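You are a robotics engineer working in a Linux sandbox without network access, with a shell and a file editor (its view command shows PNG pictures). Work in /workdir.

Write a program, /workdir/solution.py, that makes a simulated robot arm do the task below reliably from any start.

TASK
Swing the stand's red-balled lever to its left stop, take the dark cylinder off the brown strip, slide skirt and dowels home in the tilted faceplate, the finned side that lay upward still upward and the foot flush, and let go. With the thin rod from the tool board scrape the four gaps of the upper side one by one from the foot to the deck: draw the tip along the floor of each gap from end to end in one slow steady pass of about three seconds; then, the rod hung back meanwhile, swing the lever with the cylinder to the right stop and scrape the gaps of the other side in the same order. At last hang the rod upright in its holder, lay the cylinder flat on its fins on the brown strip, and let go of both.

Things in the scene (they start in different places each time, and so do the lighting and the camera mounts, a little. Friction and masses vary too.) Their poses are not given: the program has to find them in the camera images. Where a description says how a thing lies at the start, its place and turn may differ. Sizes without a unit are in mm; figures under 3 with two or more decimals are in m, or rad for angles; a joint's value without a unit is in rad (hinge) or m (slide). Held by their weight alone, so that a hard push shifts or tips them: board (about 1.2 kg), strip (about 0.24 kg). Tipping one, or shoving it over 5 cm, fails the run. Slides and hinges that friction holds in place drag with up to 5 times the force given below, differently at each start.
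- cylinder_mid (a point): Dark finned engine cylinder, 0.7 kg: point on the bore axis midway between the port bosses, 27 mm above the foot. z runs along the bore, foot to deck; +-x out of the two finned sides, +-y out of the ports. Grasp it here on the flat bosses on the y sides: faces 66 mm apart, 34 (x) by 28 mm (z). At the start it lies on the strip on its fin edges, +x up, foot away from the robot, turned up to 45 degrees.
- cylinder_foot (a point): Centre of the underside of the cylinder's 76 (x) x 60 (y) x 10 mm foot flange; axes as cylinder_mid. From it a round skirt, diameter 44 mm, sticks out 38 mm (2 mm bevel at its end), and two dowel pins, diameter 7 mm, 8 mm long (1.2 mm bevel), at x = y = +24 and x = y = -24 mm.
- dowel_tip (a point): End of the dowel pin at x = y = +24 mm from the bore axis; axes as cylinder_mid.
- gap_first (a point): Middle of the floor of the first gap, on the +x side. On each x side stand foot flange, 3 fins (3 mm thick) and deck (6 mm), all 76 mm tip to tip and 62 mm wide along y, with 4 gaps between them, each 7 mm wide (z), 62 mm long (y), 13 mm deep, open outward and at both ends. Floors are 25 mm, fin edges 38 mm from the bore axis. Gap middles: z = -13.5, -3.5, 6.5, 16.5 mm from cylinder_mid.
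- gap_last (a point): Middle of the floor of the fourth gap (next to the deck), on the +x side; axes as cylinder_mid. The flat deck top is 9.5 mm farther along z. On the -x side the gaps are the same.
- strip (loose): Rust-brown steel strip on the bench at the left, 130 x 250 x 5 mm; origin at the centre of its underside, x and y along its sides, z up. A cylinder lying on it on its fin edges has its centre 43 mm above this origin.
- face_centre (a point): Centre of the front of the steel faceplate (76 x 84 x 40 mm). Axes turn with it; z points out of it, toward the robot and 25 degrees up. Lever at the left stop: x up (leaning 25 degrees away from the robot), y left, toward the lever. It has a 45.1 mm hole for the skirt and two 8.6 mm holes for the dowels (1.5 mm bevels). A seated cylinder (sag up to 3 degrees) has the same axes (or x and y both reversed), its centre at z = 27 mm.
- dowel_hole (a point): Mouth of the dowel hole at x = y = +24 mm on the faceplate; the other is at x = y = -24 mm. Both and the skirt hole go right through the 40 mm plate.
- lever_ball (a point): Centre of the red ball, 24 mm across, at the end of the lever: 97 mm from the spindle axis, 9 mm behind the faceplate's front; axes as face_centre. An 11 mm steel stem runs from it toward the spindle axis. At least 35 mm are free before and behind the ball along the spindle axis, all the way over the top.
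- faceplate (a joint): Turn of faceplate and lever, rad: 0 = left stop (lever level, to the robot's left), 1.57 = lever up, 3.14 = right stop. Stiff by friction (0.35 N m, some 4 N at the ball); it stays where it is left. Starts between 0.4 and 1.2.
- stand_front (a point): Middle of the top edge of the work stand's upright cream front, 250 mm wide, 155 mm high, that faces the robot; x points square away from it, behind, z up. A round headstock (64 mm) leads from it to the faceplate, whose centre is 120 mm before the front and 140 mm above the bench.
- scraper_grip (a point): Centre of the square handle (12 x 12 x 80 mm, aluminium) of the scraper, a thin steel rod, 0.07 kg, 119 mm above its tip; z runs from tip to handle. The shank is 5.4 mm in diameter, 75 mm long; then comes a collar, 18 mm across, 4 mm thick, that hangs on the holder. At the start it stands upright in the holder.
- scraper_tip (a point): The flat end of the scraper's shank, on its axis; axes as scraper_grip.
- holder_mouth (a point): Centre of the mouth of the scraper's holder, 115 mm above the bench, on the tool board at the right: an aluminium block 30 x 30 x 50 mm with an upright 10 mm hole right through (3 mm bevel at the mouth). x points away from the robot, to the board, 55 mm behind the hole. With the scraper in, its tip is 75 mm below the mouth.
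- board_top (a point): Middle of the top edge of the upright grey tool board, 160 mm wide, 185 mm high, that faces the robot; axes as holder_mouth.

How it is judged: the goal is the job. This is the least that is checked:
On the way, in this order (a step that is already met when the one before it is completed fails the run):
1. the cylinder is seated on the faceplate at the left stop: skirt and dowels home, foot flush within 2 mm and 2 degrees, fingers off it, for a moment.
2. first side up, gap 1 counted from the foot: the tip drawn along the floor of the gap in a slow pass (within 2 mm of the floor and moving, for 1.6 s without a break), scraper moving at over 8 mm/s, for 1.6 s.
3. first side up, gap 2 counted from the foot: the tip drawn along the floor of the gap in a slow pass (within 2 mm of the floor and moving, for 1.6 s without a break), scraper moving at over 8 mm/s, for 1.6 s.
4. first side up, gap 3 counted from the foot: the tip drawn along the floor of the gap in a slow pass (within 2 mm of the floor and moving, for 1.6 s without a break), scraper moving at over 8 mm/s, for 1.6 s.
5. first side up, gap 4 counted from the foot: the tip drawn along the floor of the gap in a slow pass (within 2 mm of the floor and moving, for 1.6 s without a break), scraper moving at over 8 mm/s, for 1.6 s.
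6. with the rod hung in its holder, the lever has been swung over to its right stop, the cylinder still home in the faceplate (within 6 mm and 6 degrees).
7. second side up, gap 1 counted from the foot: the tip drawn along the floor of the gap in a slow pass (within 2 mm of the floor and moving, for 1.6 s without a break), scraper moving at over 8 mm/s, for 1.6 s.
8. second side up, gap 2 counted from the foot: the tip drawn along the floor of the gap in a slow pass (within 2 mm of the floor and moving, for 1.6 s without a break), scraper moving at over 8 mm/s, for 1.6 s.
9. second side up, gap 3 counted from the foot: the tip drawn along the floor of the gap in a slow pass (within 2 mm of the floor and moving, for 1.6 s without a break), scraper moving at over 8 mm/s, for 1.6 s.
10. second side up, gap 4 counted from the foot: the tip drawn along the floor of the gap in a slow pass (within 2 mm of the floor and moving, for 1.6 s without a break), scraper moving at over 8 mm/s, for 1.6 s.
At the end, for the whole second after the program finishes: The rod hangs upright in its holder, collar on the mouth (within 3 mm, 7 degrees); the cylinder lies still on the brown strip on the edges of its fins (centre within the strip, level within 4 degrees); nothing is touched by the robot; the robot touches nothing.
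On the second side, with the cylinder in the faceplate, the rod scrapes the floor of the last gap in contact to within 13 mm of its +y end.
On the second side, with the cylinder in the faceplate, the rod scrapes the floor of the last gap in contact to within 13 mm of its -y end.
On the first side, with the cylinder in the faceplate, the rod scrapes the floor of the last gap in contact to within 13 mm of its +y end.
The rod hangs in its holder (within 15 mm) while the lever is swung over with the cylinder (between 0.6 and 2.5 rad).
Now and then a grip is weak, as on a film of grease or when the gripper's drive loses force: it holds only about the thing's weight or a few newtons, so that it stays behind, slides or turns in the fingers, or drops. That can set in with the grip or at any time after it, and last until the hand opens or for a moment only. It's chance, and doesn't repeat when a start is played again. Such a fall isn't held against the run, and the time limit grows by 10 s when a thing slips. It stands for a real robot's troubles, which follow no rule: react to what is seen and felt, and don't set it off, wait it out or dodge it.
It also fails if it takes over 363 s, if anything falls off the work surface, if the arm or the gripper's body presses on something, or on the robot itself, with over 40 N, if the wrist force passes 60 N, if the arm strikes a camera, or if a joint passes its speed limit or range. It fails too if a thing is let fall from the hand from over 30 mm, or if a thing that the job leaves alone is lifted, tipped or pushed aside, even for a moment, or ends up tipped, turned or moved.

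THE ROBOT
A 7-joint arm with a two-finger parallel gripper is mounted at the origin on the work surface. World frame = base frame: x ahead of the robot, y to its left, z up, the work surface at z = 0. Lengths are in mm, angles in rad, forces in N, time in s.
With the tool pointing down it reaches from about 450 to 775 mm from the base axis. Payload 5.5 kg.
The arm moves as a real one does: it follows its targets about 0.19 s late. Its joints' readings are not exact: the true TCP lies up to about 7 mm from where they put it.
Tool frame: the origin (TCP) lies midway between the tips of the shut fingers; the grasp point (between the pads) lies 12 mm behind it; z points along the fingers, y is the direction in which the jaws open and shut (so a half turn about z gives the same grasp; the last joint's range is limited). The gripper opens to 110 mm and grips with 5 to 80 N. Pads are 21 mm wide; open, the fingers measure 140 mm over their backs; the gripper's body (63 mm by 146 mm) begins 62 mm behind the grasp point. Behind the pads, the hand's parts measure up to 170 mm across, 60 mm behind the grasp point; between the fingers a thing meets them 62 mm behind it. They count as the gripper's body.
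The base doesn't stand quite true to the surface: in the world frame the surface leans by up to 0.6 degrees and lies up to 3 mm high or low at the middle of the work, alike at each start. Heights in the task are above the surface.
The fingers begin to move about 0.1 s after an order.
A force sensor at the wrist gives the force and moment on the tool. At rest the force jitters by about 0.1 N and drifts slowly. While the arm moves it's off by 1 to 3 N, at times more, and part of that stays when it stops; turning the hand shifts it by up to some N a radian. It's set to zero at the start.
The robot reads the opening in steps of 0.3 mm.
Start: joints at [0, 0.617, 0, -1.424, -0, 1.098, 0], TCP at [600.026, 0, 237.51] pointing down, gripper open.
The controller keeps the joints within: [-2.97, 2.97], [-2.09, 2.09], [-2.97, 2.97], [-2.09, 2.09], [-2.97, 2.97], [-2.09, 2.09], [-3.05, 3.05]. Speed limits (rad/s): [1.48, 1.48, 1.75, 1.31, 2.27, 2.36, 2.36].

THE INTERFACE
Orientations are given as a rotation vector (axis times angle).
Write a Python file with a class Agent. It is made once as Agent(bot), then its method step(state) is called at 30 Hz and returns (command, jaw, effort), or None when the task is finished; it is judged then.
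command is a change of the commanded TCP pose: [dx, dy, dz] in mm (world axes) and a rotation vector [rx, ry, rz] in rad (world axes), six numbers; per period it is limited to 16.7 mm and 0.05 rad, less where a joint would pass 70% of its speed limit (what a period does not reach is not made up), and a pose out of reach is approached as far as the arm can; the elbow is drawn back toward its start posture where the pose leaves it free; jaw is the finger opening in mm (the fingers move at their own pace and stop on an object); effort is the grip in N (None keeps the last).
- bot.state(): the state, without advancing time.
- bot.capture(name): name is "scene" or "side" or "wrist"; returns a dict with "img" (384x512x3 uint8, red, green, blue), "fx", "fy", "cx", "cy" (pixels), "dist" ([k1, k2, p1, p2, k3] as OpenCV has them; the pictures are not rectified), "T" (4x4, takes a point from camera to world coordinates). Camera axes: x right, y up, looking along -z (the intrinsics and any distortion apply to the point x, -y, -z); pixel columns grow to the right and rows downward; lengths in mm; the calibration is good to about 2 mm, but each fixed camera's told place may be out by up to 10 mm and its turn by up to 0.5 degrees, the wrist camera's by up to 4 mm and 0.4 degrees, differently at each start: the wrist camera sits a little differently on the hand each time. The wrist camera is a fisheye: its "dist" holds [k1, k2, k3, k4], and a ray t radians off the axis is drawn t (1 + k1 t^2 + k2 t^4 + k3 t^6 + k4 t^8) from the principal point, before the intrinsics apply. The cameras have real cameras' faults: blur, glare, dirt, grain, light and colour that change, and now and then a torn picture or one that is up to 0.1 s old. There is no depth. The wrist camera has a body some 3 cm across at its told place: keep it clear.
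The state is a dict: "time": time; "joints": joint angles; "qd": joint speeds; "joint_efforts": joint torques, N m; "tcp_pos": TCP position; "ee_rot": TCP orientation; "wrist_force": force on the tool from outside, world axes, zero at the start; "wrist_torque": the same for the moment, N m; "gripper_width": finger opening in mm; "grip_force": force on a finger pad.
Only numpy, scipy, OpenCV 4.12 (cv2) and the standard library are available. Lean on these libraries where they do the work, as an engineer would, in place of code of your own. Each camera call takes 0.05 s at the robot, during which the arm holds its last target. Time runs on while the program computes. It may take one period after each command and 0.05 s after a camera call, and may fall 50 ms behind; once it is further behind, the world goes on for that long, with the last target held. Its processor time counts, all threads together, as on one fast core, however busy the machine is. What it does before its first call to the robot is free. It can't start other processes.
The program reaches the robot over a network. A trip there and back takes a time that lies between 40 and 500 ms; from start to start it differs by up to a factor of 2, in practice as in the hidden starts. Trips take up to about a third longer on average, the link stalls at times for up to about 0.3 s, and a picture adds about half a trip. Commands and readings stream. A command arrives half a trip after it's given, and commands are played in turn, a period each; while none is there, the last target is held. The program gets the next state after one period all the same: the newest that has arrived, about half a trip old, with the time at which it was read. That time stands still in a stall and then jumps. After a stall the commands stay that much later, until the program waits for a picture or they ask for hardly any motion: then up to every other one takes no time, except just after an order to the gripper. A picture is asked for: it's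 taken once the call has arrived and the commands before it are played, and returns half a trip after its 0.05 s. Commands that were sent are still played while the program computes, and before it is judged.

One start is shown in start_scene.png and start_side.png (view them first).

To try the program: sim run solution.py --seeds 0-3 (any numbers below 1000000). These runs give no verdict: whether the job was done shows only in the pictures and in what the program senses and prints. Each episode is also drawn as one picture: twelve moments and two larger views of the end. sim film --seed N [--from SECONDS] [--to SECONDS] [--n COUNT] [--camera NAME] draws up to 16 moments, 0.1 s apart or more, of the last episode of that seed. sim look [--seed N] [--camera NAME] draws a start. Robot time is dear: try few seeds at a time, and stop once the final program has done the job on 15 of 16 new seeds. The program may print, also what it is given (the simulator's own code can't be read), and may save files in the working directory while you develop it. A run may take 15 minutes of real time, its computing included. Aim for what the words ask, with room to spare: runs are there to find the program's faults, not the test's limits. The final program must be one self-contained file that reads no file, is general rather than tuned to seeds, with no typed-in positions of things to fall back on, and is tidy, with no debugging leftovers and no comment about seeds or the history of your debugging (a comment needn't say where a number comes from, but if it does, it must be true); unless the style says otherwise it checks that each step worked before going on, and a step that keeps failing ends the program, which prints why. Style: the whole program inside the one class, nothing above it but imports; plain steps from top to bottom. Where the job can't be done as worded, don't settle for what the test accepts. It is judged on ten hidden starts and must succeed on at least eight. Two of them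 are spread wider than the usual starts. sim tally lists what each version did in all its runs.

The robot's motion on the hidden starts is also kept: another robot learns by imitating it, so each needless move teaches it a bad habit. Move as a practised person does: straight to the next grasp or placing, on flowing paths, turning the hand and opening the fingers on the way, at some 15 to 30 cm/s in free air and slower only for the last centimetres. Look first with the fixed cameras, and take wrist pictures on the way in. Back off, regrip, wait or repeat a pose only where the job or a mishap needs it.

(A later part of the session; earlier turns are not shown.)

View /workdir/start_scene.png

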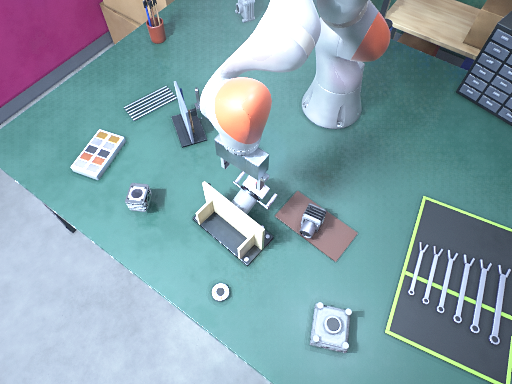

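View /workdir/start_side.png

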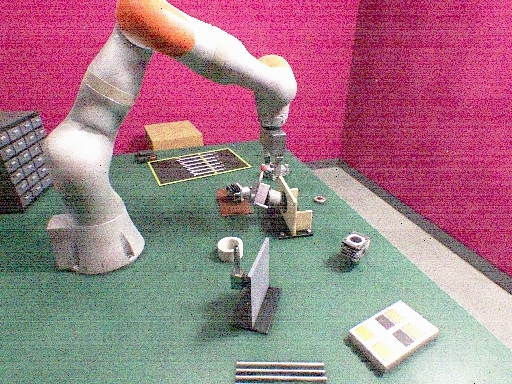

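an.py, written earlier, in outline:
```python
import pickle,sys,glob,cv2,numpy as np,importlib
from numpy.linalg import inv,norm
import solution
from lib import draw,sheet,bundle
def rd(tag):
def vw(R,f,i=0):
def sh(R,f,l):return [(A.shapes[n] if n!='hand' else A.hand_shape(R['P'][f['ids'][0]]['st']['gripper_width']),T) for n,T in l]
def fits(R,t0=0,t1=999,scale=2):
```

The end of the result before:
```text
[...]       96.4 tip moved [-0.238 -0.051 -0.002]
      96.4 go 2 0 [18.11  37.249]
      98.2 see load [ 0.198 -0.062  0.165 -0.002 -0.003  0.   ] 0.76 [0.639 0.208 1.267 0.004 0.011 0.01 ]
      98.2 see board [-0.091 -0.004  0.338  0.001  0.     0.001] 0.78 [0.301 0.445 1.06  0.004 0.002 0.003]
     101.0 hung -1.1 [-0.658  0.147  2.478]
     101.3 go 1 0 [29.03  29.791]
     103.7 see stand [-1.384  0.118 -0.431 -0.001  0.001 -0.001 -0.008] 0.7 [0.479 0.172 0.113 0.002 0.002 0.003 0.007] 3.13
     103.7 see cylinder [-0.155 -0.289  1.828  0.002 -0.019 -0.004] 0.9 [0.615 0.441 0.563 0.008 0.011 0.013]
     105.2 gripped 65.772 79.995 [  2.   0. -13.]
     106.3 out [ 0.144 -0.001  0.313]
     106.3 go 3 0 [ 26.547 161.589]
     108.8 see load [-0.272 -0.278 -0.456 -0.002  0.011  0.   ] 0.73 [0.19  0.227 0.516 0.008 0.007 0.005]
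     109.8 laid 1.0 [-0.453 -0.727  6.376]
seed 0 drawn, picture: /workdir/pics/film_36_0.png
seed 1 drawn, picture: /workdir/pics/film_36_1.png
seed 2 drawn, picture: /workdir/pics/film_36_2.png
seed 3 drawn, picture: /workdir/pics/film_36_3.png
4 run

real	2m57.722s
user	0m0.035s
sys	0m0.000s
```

```bash
cd /workdir; python3 - <<'E'
from an import *
ims=fits(rd(1045688),2,4,1.5)+fits(rd(1059157),2,4,1.5)
R=rd(1041105);ims+=fits(R,20,28,1.5);trace(R,104.6,107,2)
ims+=[cv2.resize(p['img'][...,::-1],None,fx=1.5,fy=1.5) for p in R['P'][-3:-1]]
R=rd(1059680);ims+=fits(R,12,36,1.5);trace(R,12.8,21.5,6)
sheet(ims,3)
E
```

View /workdir/m.png

```text
104.60 [-334.31  125.28 -298.34] err [ 0.02 -0.   -0.25] F [-0.43  0.13  0.02] M [ 0.01 -0.62  0.  ] w90.1 g0
104.66 [-334.31  125.28 -298.34] err [ 0.01 -0.   -0.13] F [-0.54 -0.12  0.07] M [ 0.02 -0.62  0.  ] w90.1 g0
104.73 [-334.31  125.28 -298.34] err [ 0.02 -0.01 -0.05] F [-0.47 -0.07 -0.1 ] M [ 0.02 -0.61  0.  ] w83.2 g0
104.80 [-334.31  125.28 -298.34] err [ 0.03 -0.01 -0.02] F [-0.2  -0.18 -0.78] M [ 0.09 -0.59  0.01] w65.8 g80
104.87 [-334.05  125.28 -298.38] err [-0.24 -0.01  0.02] F [-0.04 -0.17 -0.95] M [ 0.03 -0.52  0.02] w65.8 g80
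104.93 [-333.41  125.28 -298.46] err [-0.88 -0.01  0.1 ] F [ 0.13 -0.1  -1.21] M [ 0.02 -0.52  0.01] w65.8 g80
104.99 [-332.58  125.28 -298.54] err [-1.71 -0.    0.19] F [-0.23  0.28 -0.47] M [-0.05 -0.57  0.02] w65.8 g68
105.07 [-331.52  125.28 -298.62] err [-2.75 -0.    0.27] F [-1.31  0.21  0.12] M [-0.04 -0.8   0.02] w65.8 g47
105.13 [-330.15  125.29 -298.69] err [-3.98  0.    0.32] F [-3.6   0.26  2.17] M [-0.02 -1.21  0.01] w65.8 g46
105.19 [-328.4   125.29 -298.74] err [-5.37 -0.01  0.35] F [-3.8   0.11  3.18] M [ 0.02 -1.25  0.  ] w65.8 g46
105.26 [-326.14  125.29 -298.8 ] err [-6.97 -0.02  0.36] F [-4.43 -0.06  2.8 ] M [ 0.02 -1.3   0.01] w65.8 g46
105.33 [-323.25  125.3  -298.89] err [-8.89 -0.02  0.32] F [-5.12 -0.38  0.68] M [ 0.01 -1.43  0.01] w65.8 g46
105.40 [-319.92  125.3  -298.99] err [-11.02  -0.01   0.32] F [-4.93  0.11  0.19] M [ 0.01 -1.45  0.02] w65.8 g46
105.46 [-316.58  125.31 -299.09] err [-12.98  -0.02   0.36] F [-5.19 -0.1   0.69] M [ 0.01 -1.44  0.01] w65.8 g46
105.53 [-313.25  125.31 -299.2 ] err [-14.07  -0.01   0.36] F [-5.34  0.08  0.46] M [-0.01 -1.45  0.02] w65.8 g46
105.60 [-309.92  125.32 -299.31] err [-14.85  -0.     0.38] F [-5.08  0.25 -0.17] M [-0.02 -1.45  0.01] w65.8 g46
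105.67 [-306.59  125.32 -299.41] err [-15.27   0.01   0.39] F [-4.42  0.48  0.82] M [-0.05 -1.45 -0.01] w65.8 g46
105.73 [-303.26  125.33 -299.51] err [-15.49   0.01   0.39] F [-4.78  0.66  0.5 ] M [-0.07 -1.44 -0.01] w65.8 g46
105.79 [-299.92  125.34 -299.62] err [-16.     0.     0.41] F [-4.63  0.64  0.77] M [-0.07 -1.45  0.  ] w65.8 g46
105.86 [-296.59  125.35 -299.72] err [-16.05   0.     0.41] F [-4.94  0.34  0.69] M [-0.08 -1.44  0.01] w65.4 g46
105.93 [-293.26  125.36 -299.82] err [-15.67   0.01   0.39] F [-5.57  0.6   0.37] M [-0.08 -1.44 -0.  ] w65.1 g46
105.99 [-291.42  125.36 -299.88] err [-14.51   0.03   0.37] F [-6.78  1.49  1.01] M [-0.14 -1.62  0.01] w61.2 g46
106.07 [-290.01  125.43 -299.92] err [-12.3   -0.07   0.32] F [-4.71  0.32  1.09] M [-0.08 -1.46  0.  ] w60.6 g46
12.86 [-356.53  -55.78 -343.04] err [0.74 0.26 0.37] F [-3.17 -0.08  7.36] M [ 0.02 -1.14  0.03] w65.8 g80
13.06 [-366.3   -56.35 -342.22] err [9.02 0.15 0.77] F [-2.56 -0.06  7.41] M [ 0.01 -1.08  0.02] w65.8 g80
13.26 [-367.78  -56.41 -342.13] err [5.32 0.07 0.48] F [-2.96 -0.5   7.93] M [ 0.02 -1.14 -0.  ] w65.8 g80
13.46 [-368.78  -56.41 -342.13] err [2.02 0.03 0.27] F [-3.59 -0.    7.05] M [ 0.02 -1.14  0.01] w65.8 g80
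13.66 [-369.78  -56.41 -342.12] err [1.55 0.01 0.22] F [-3.21  0.09  7.19] M [-0.   -1.12 -0.  ] w65.8 g80
13.86 [-370.78  -56.41 -342.12] err [1.5  0.01 0.21] F [-3.1  -0.26  7.23] M [ 0.   -1.13  0.01] w65.8 g80
14.06 [-371.78  -56.41 -342.11] err [1.49 0.01 0.21] F [-2.58  0.09  7.18] M [ 0.01 -1.13  0.02] w65.8 g80
14.26 [-372.78  -56.41 -342.1 ] err [1.54 0.01 0.22] F [-1.46  0.15  7.07] M [ 0.   -0.81  0.05] w65.8 g80
14.46 [-372.82  -56.41 -342.28] err [1.06 0.06 0.4 ] F [8.44 1.17 1.86] M [-0.18  0.99 -0.05] w65.8 g80
14.66 [-372.59  -56.4  -342.54] err [0.69 0.06 0.6 ] F [13.48  1.33  0.46] M [-0.21  1.94 -0.06] w65.8 g80
14.86 [-372.34  -56.38 -342.8 ] err [0.45 0.05 0.72] F [10.65  0.95  3.78] M [-0.18  1.56 -0.05] w65.8 g80
15.06 [-372.21  -56.37 -343.06] err [0.37 0.07 0.8 ] F [6.57 1.22 6.89] M [-0.24  0.85 -0.06] w65.8 g80
15.26 [-372.2   -56.36 -343.32] err [0.23 0.04 0.73] F [0.36 0.46 6.18] M [-0.08 -0.5  -0.02] w65.8 g80
15.46 [-373.06  -56.36 -343.31] err [0.8  0.   0.36] F [-3.08  0.08  7.32] M [ 0.01 -1.11  0.01] w65.8 g80
15.66 [-374.06  -56.36 -343.31] err [1.39 0.01 0.23] F [-3.22 -0.1   6.97] M [ 0.   -1.13 -0.  ] w65.8 g80
15.86 [-375.72  -56.36 -343.3 ] err [2.14 0.01 0.21] F [-3.17 -0.    7.4 ] M [ 0.01 -1.11 -0.  ] w65.8 g80
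16.06 [-380.72  -56.36 -343.27] err [6.04 0.01 0.18] F [-2.64 -0.19  7.48] M [ 0.01 -1.1   0.02] w65.8 g80
16.26 [-385.72  -56.36 -343.24] err [7.44 0.01 0.17] F [-2.94 -0.03  6.61] M [ 0.01 -1.12  0.02] w65.8 g80
16.46 [-390.72  -56.36 -343.21] err [7.63 0.01 0.18] F [-2.87 -0.14  7.19] M [ 0.   -1.13  0.02] w65.8 g80
16.66 [-395.64  -56.36 -343.18] err [7.57 0.01 0.18] F [-2.91 -0.    7.13] M [ 0.01 -1.13  0.01] w65.8 g80
16.86 [-398.46  -56.36 -343.17] err [5.43 0.02 0.22] F [-3.06  0.18  8.34] M [ 0.01 -1.06  0.  ] w65.8 g80
17.06 [-399.7   -56.36 -343.14] err [2.81 0.02 0.31] F [-2.47  0.29  9.14] M [-0.01 -0.94  0.01] w65.8 g80
17.26 [-400.7   -56.36 -343.09] err [1.83 0.02 0.32] F [-1.76 -0.    9.98] M [-0.01 -0.8   0.02] w65.8 g80
17.46 [-401.7   -56.36 -343.02] err [1.7  0.02 0.3 ] F [-0.83  0.08  9.88] M [-0.01 -0.69  0.01] w65.8 g80
17.66 [-402.7   -56.35 -342.96] err [1.71 0.01 0.3 ] F [-0.21 -0.14  9.55] M [-0.   -0.64 -0.01] w65.8 g80
17.86 [-403.7   -56.35 -342.92] err [1.73 0.01 0.31] F [0.57 0.2  9.23] M [ 0.01 -0.58  0.01] w65.8 g80
18.06 [-404.57  -56.35 -342.88] err [1.64 0.   0.33] F [1.38 0.02 9.19] M [ 0.01 -0.49  0.01] w65.8 g80
18.26 [-404.79  -56.35 -342.85] err [0.91 0.   0.35] F [ 1.85 -0.02  8.95] M [ 0.04 -0.39  0.  ] w65.8 g80
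18.46 [-404.99  -56.35 -342.83] err [ 0.64 -0.    0.36] F [ 2.35 -0.15  8.71] M [ 0.04 -0.35 -0.01] w65.8 g80
18.66 [-405.19  -56.36 -342.82] err [ 0.59 -0.01  0.36] F [ 2.54 -0.37  8.61] M [ 0.07 -0.34 -0.01] w65.8 g80
18.86 [-405.39  -56.36 -342.8 ] err [ 0.59 -0.02  0.36] F [ 2.58 -0.29  8.57] M [ 0.08 -0.34  0.01] w65.8 g80
19.06 [-405.57  -56.36 -342.79] err [ 0.58 -0.02  0.36] F [ 2.82 -0.58  8.31] M [ 0.08 -0.32  0.  ] w65.8 g80
19.26 [-405.75  -56.37 -342.78] err [ 0.57 -0.01  0.36] F [ 3.18 -0.38  8.33] M [ 0.07 -0.3  -0.01] w65.8 g80
19.46 [-405.93  -56.37 -342.77] err [ 0.58 -0.01  0.36] F [ 3.11 -0.38  8.33] M [ 0.07 -0.29  0.  ] w65.8 g80
19.66 [-406.1   -56.37 -342.77] err [ 0.57 -0.01  0.36] F [ 3.8  -0.36  8.13] M [ 0.06 -0.21 -0.  ] w65.8 g80
19.86 [-406.26  -56.37 -342.77] err [ 0.57 -0.02  0.37] F [ 3.78 -0.36  8.1 ] M [ 0.05 -0.17  0.01] w65.8 g80
20.06 [-406.42  -56.37 -342.76] err [ 0.58 -0.01  0.38] F [ 4.45 -0.15  7.97] M [ 0.06 -0.13 -0.01] w65.8 g80
20.26 [-406.57  -56.37 -342.76] err [ 0.57 -0.01  0.38] F [ 4.37 -0.36  8.17] M [ 0.05 -0.14  0.  ] w65.8 g80
20.46 [-406.71  -56.38 -342.75] err [ 0.57 -0.01  0.38] F [ 4.04 -0.29  8.4 ] M [ 0.06 -0.14  0.  ] w65.8 g80
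20.66 [-406.86  -56.38 -342.74] err [ 0.57 -0.01  0.37] F [ 4.25 -0.42  8.57] M [ 0.06 -0.19 -0.  ] w65.8 g80
20.86 [-406.99  -56.38 -342.73] err [ 0.58 -0.01  0.37] F [ 4.12 -0.49  8.43] M [ 0.05 -0.21 -0.01] w65.8 g80
21.06 [-407.13  -56.38 -342.73] err [ 0.57 -0.01  0.38] F [ 4.42 -0.23  8.45] M [ 0.05 -0.15  0.  ] w65.8 g80
21.26 [-407.26  -56.38 -342.72] err [ 0.57 -0.01  0.38] F [ 4.55 -0.12  8.34] M [ 0.04 -0.16 -0.01] w65.8 g80
21.46 [-406.63  -56.38 -342.72] err [-0.13 -0.01  0.4 ] F [ 6.17 -0.31  7.79] M [ 0.04  0.09 -0.04] w65.8 g80
```

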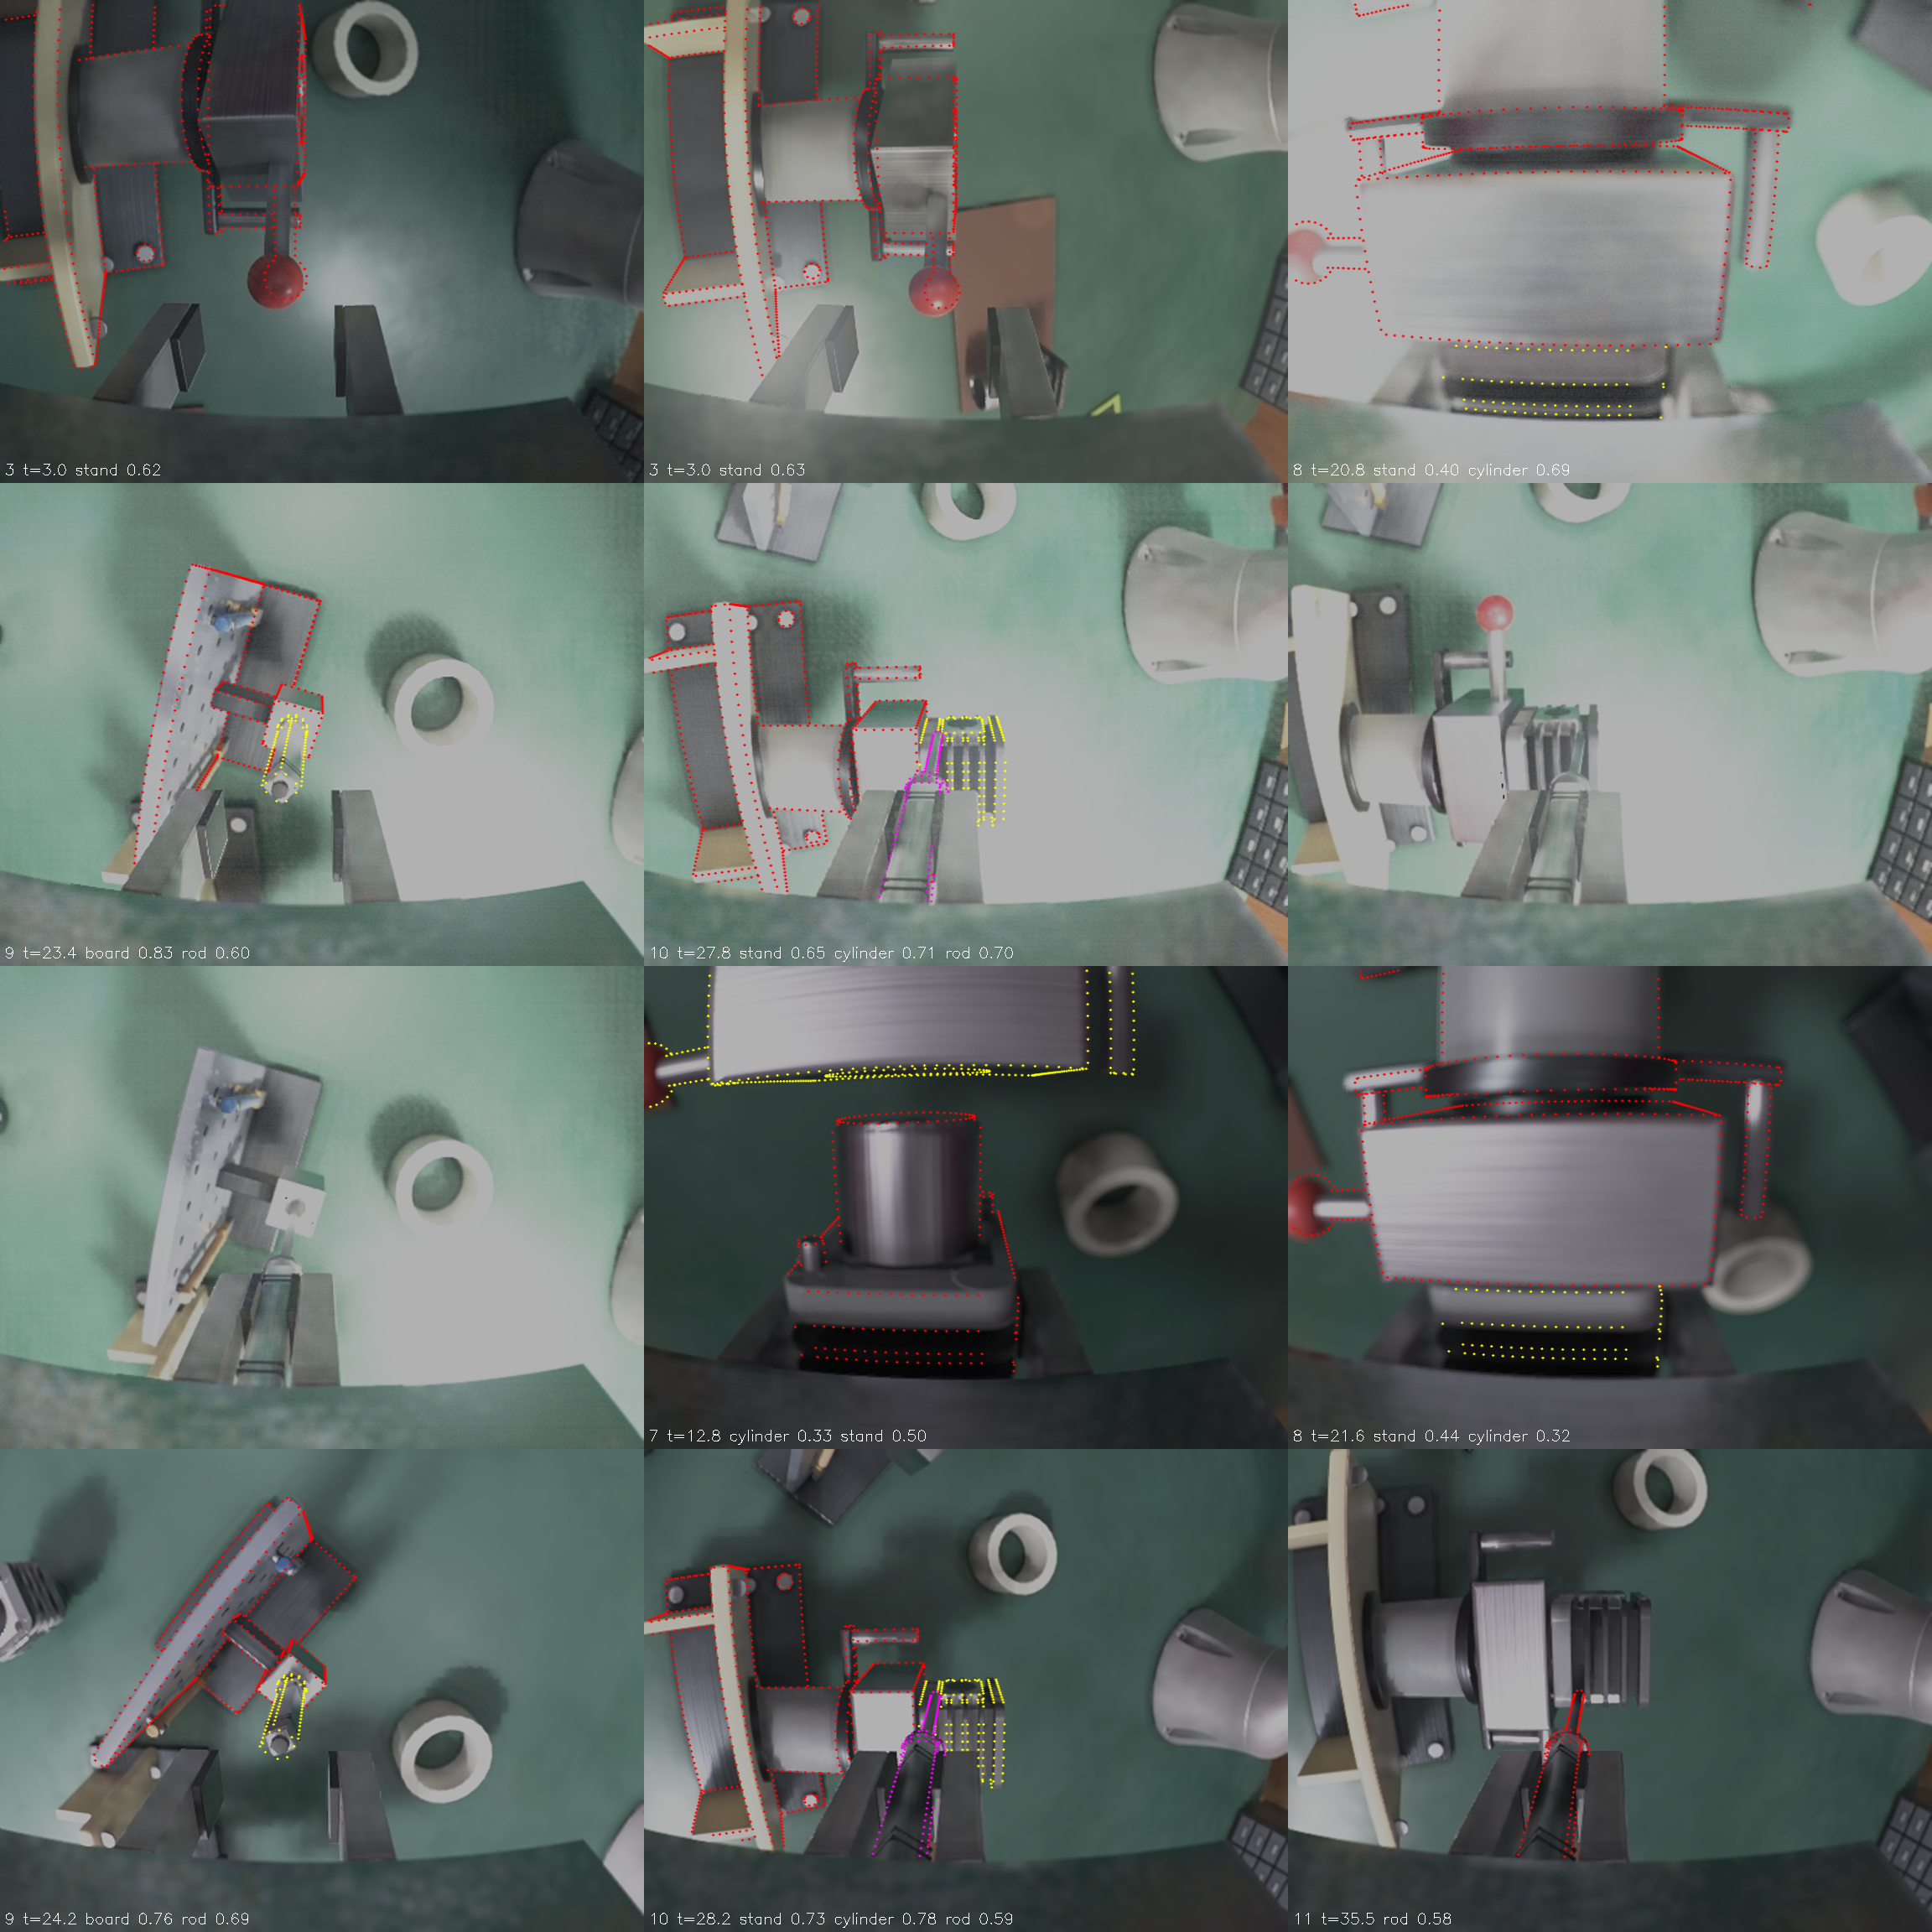

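```bash
cd /workdir; sed -i "s/s.put('M', (s.nl, w))/s.put('M', (s.nl, [str(x) if isinstance(x, Exception) else x for x in w]))/" wrap.txt; python3 - <<'E'
from an import *
def crop(R,i,x,y,w=110,h=150):return cv2.resize(cv2.convertScaleAbs(R['P'][i]['img'][y:y+h,x:x+w,::-1],alpha=1.4),None,fx=4.5,fy=4.5,interpolation=cv2.INTER_CUBIC)
R=rd(1059680);R0=rd(1041105);R2=rd(sorted(glob.glob('d/old_1059157*'))[0])
print([(i,round(p['st']['time'])) for i,p in enumerate(R['P'])])
ims=[crop(R,9,175,130),crop(R,17,175,130),crop(R0,9,175,140),crop(R2,10,175,130),crop(R2,11,165,190),crop(R,15,165,190),crop(R,18,195,150),crop(R,10,195,150)]
sheet(ims,4)
E
```

View /workdir/m.png

View /workdir/pics/film_36_0.png

```text
[(0, 0), (1, 0), (2, 0), (3, 3), (4, 8), (5, 10), (6, 10), (7, 13), (8, 22), (9, 24), (10, 28), (11, 35), (12, 41), (13, 46), (14, 52), (15, 53), (16, 59), (17, 68), (18, 72), (19, 80), (20, 86), (21, 91), (22, 96), (23, 98), (24, 104), (25, 109)]
```

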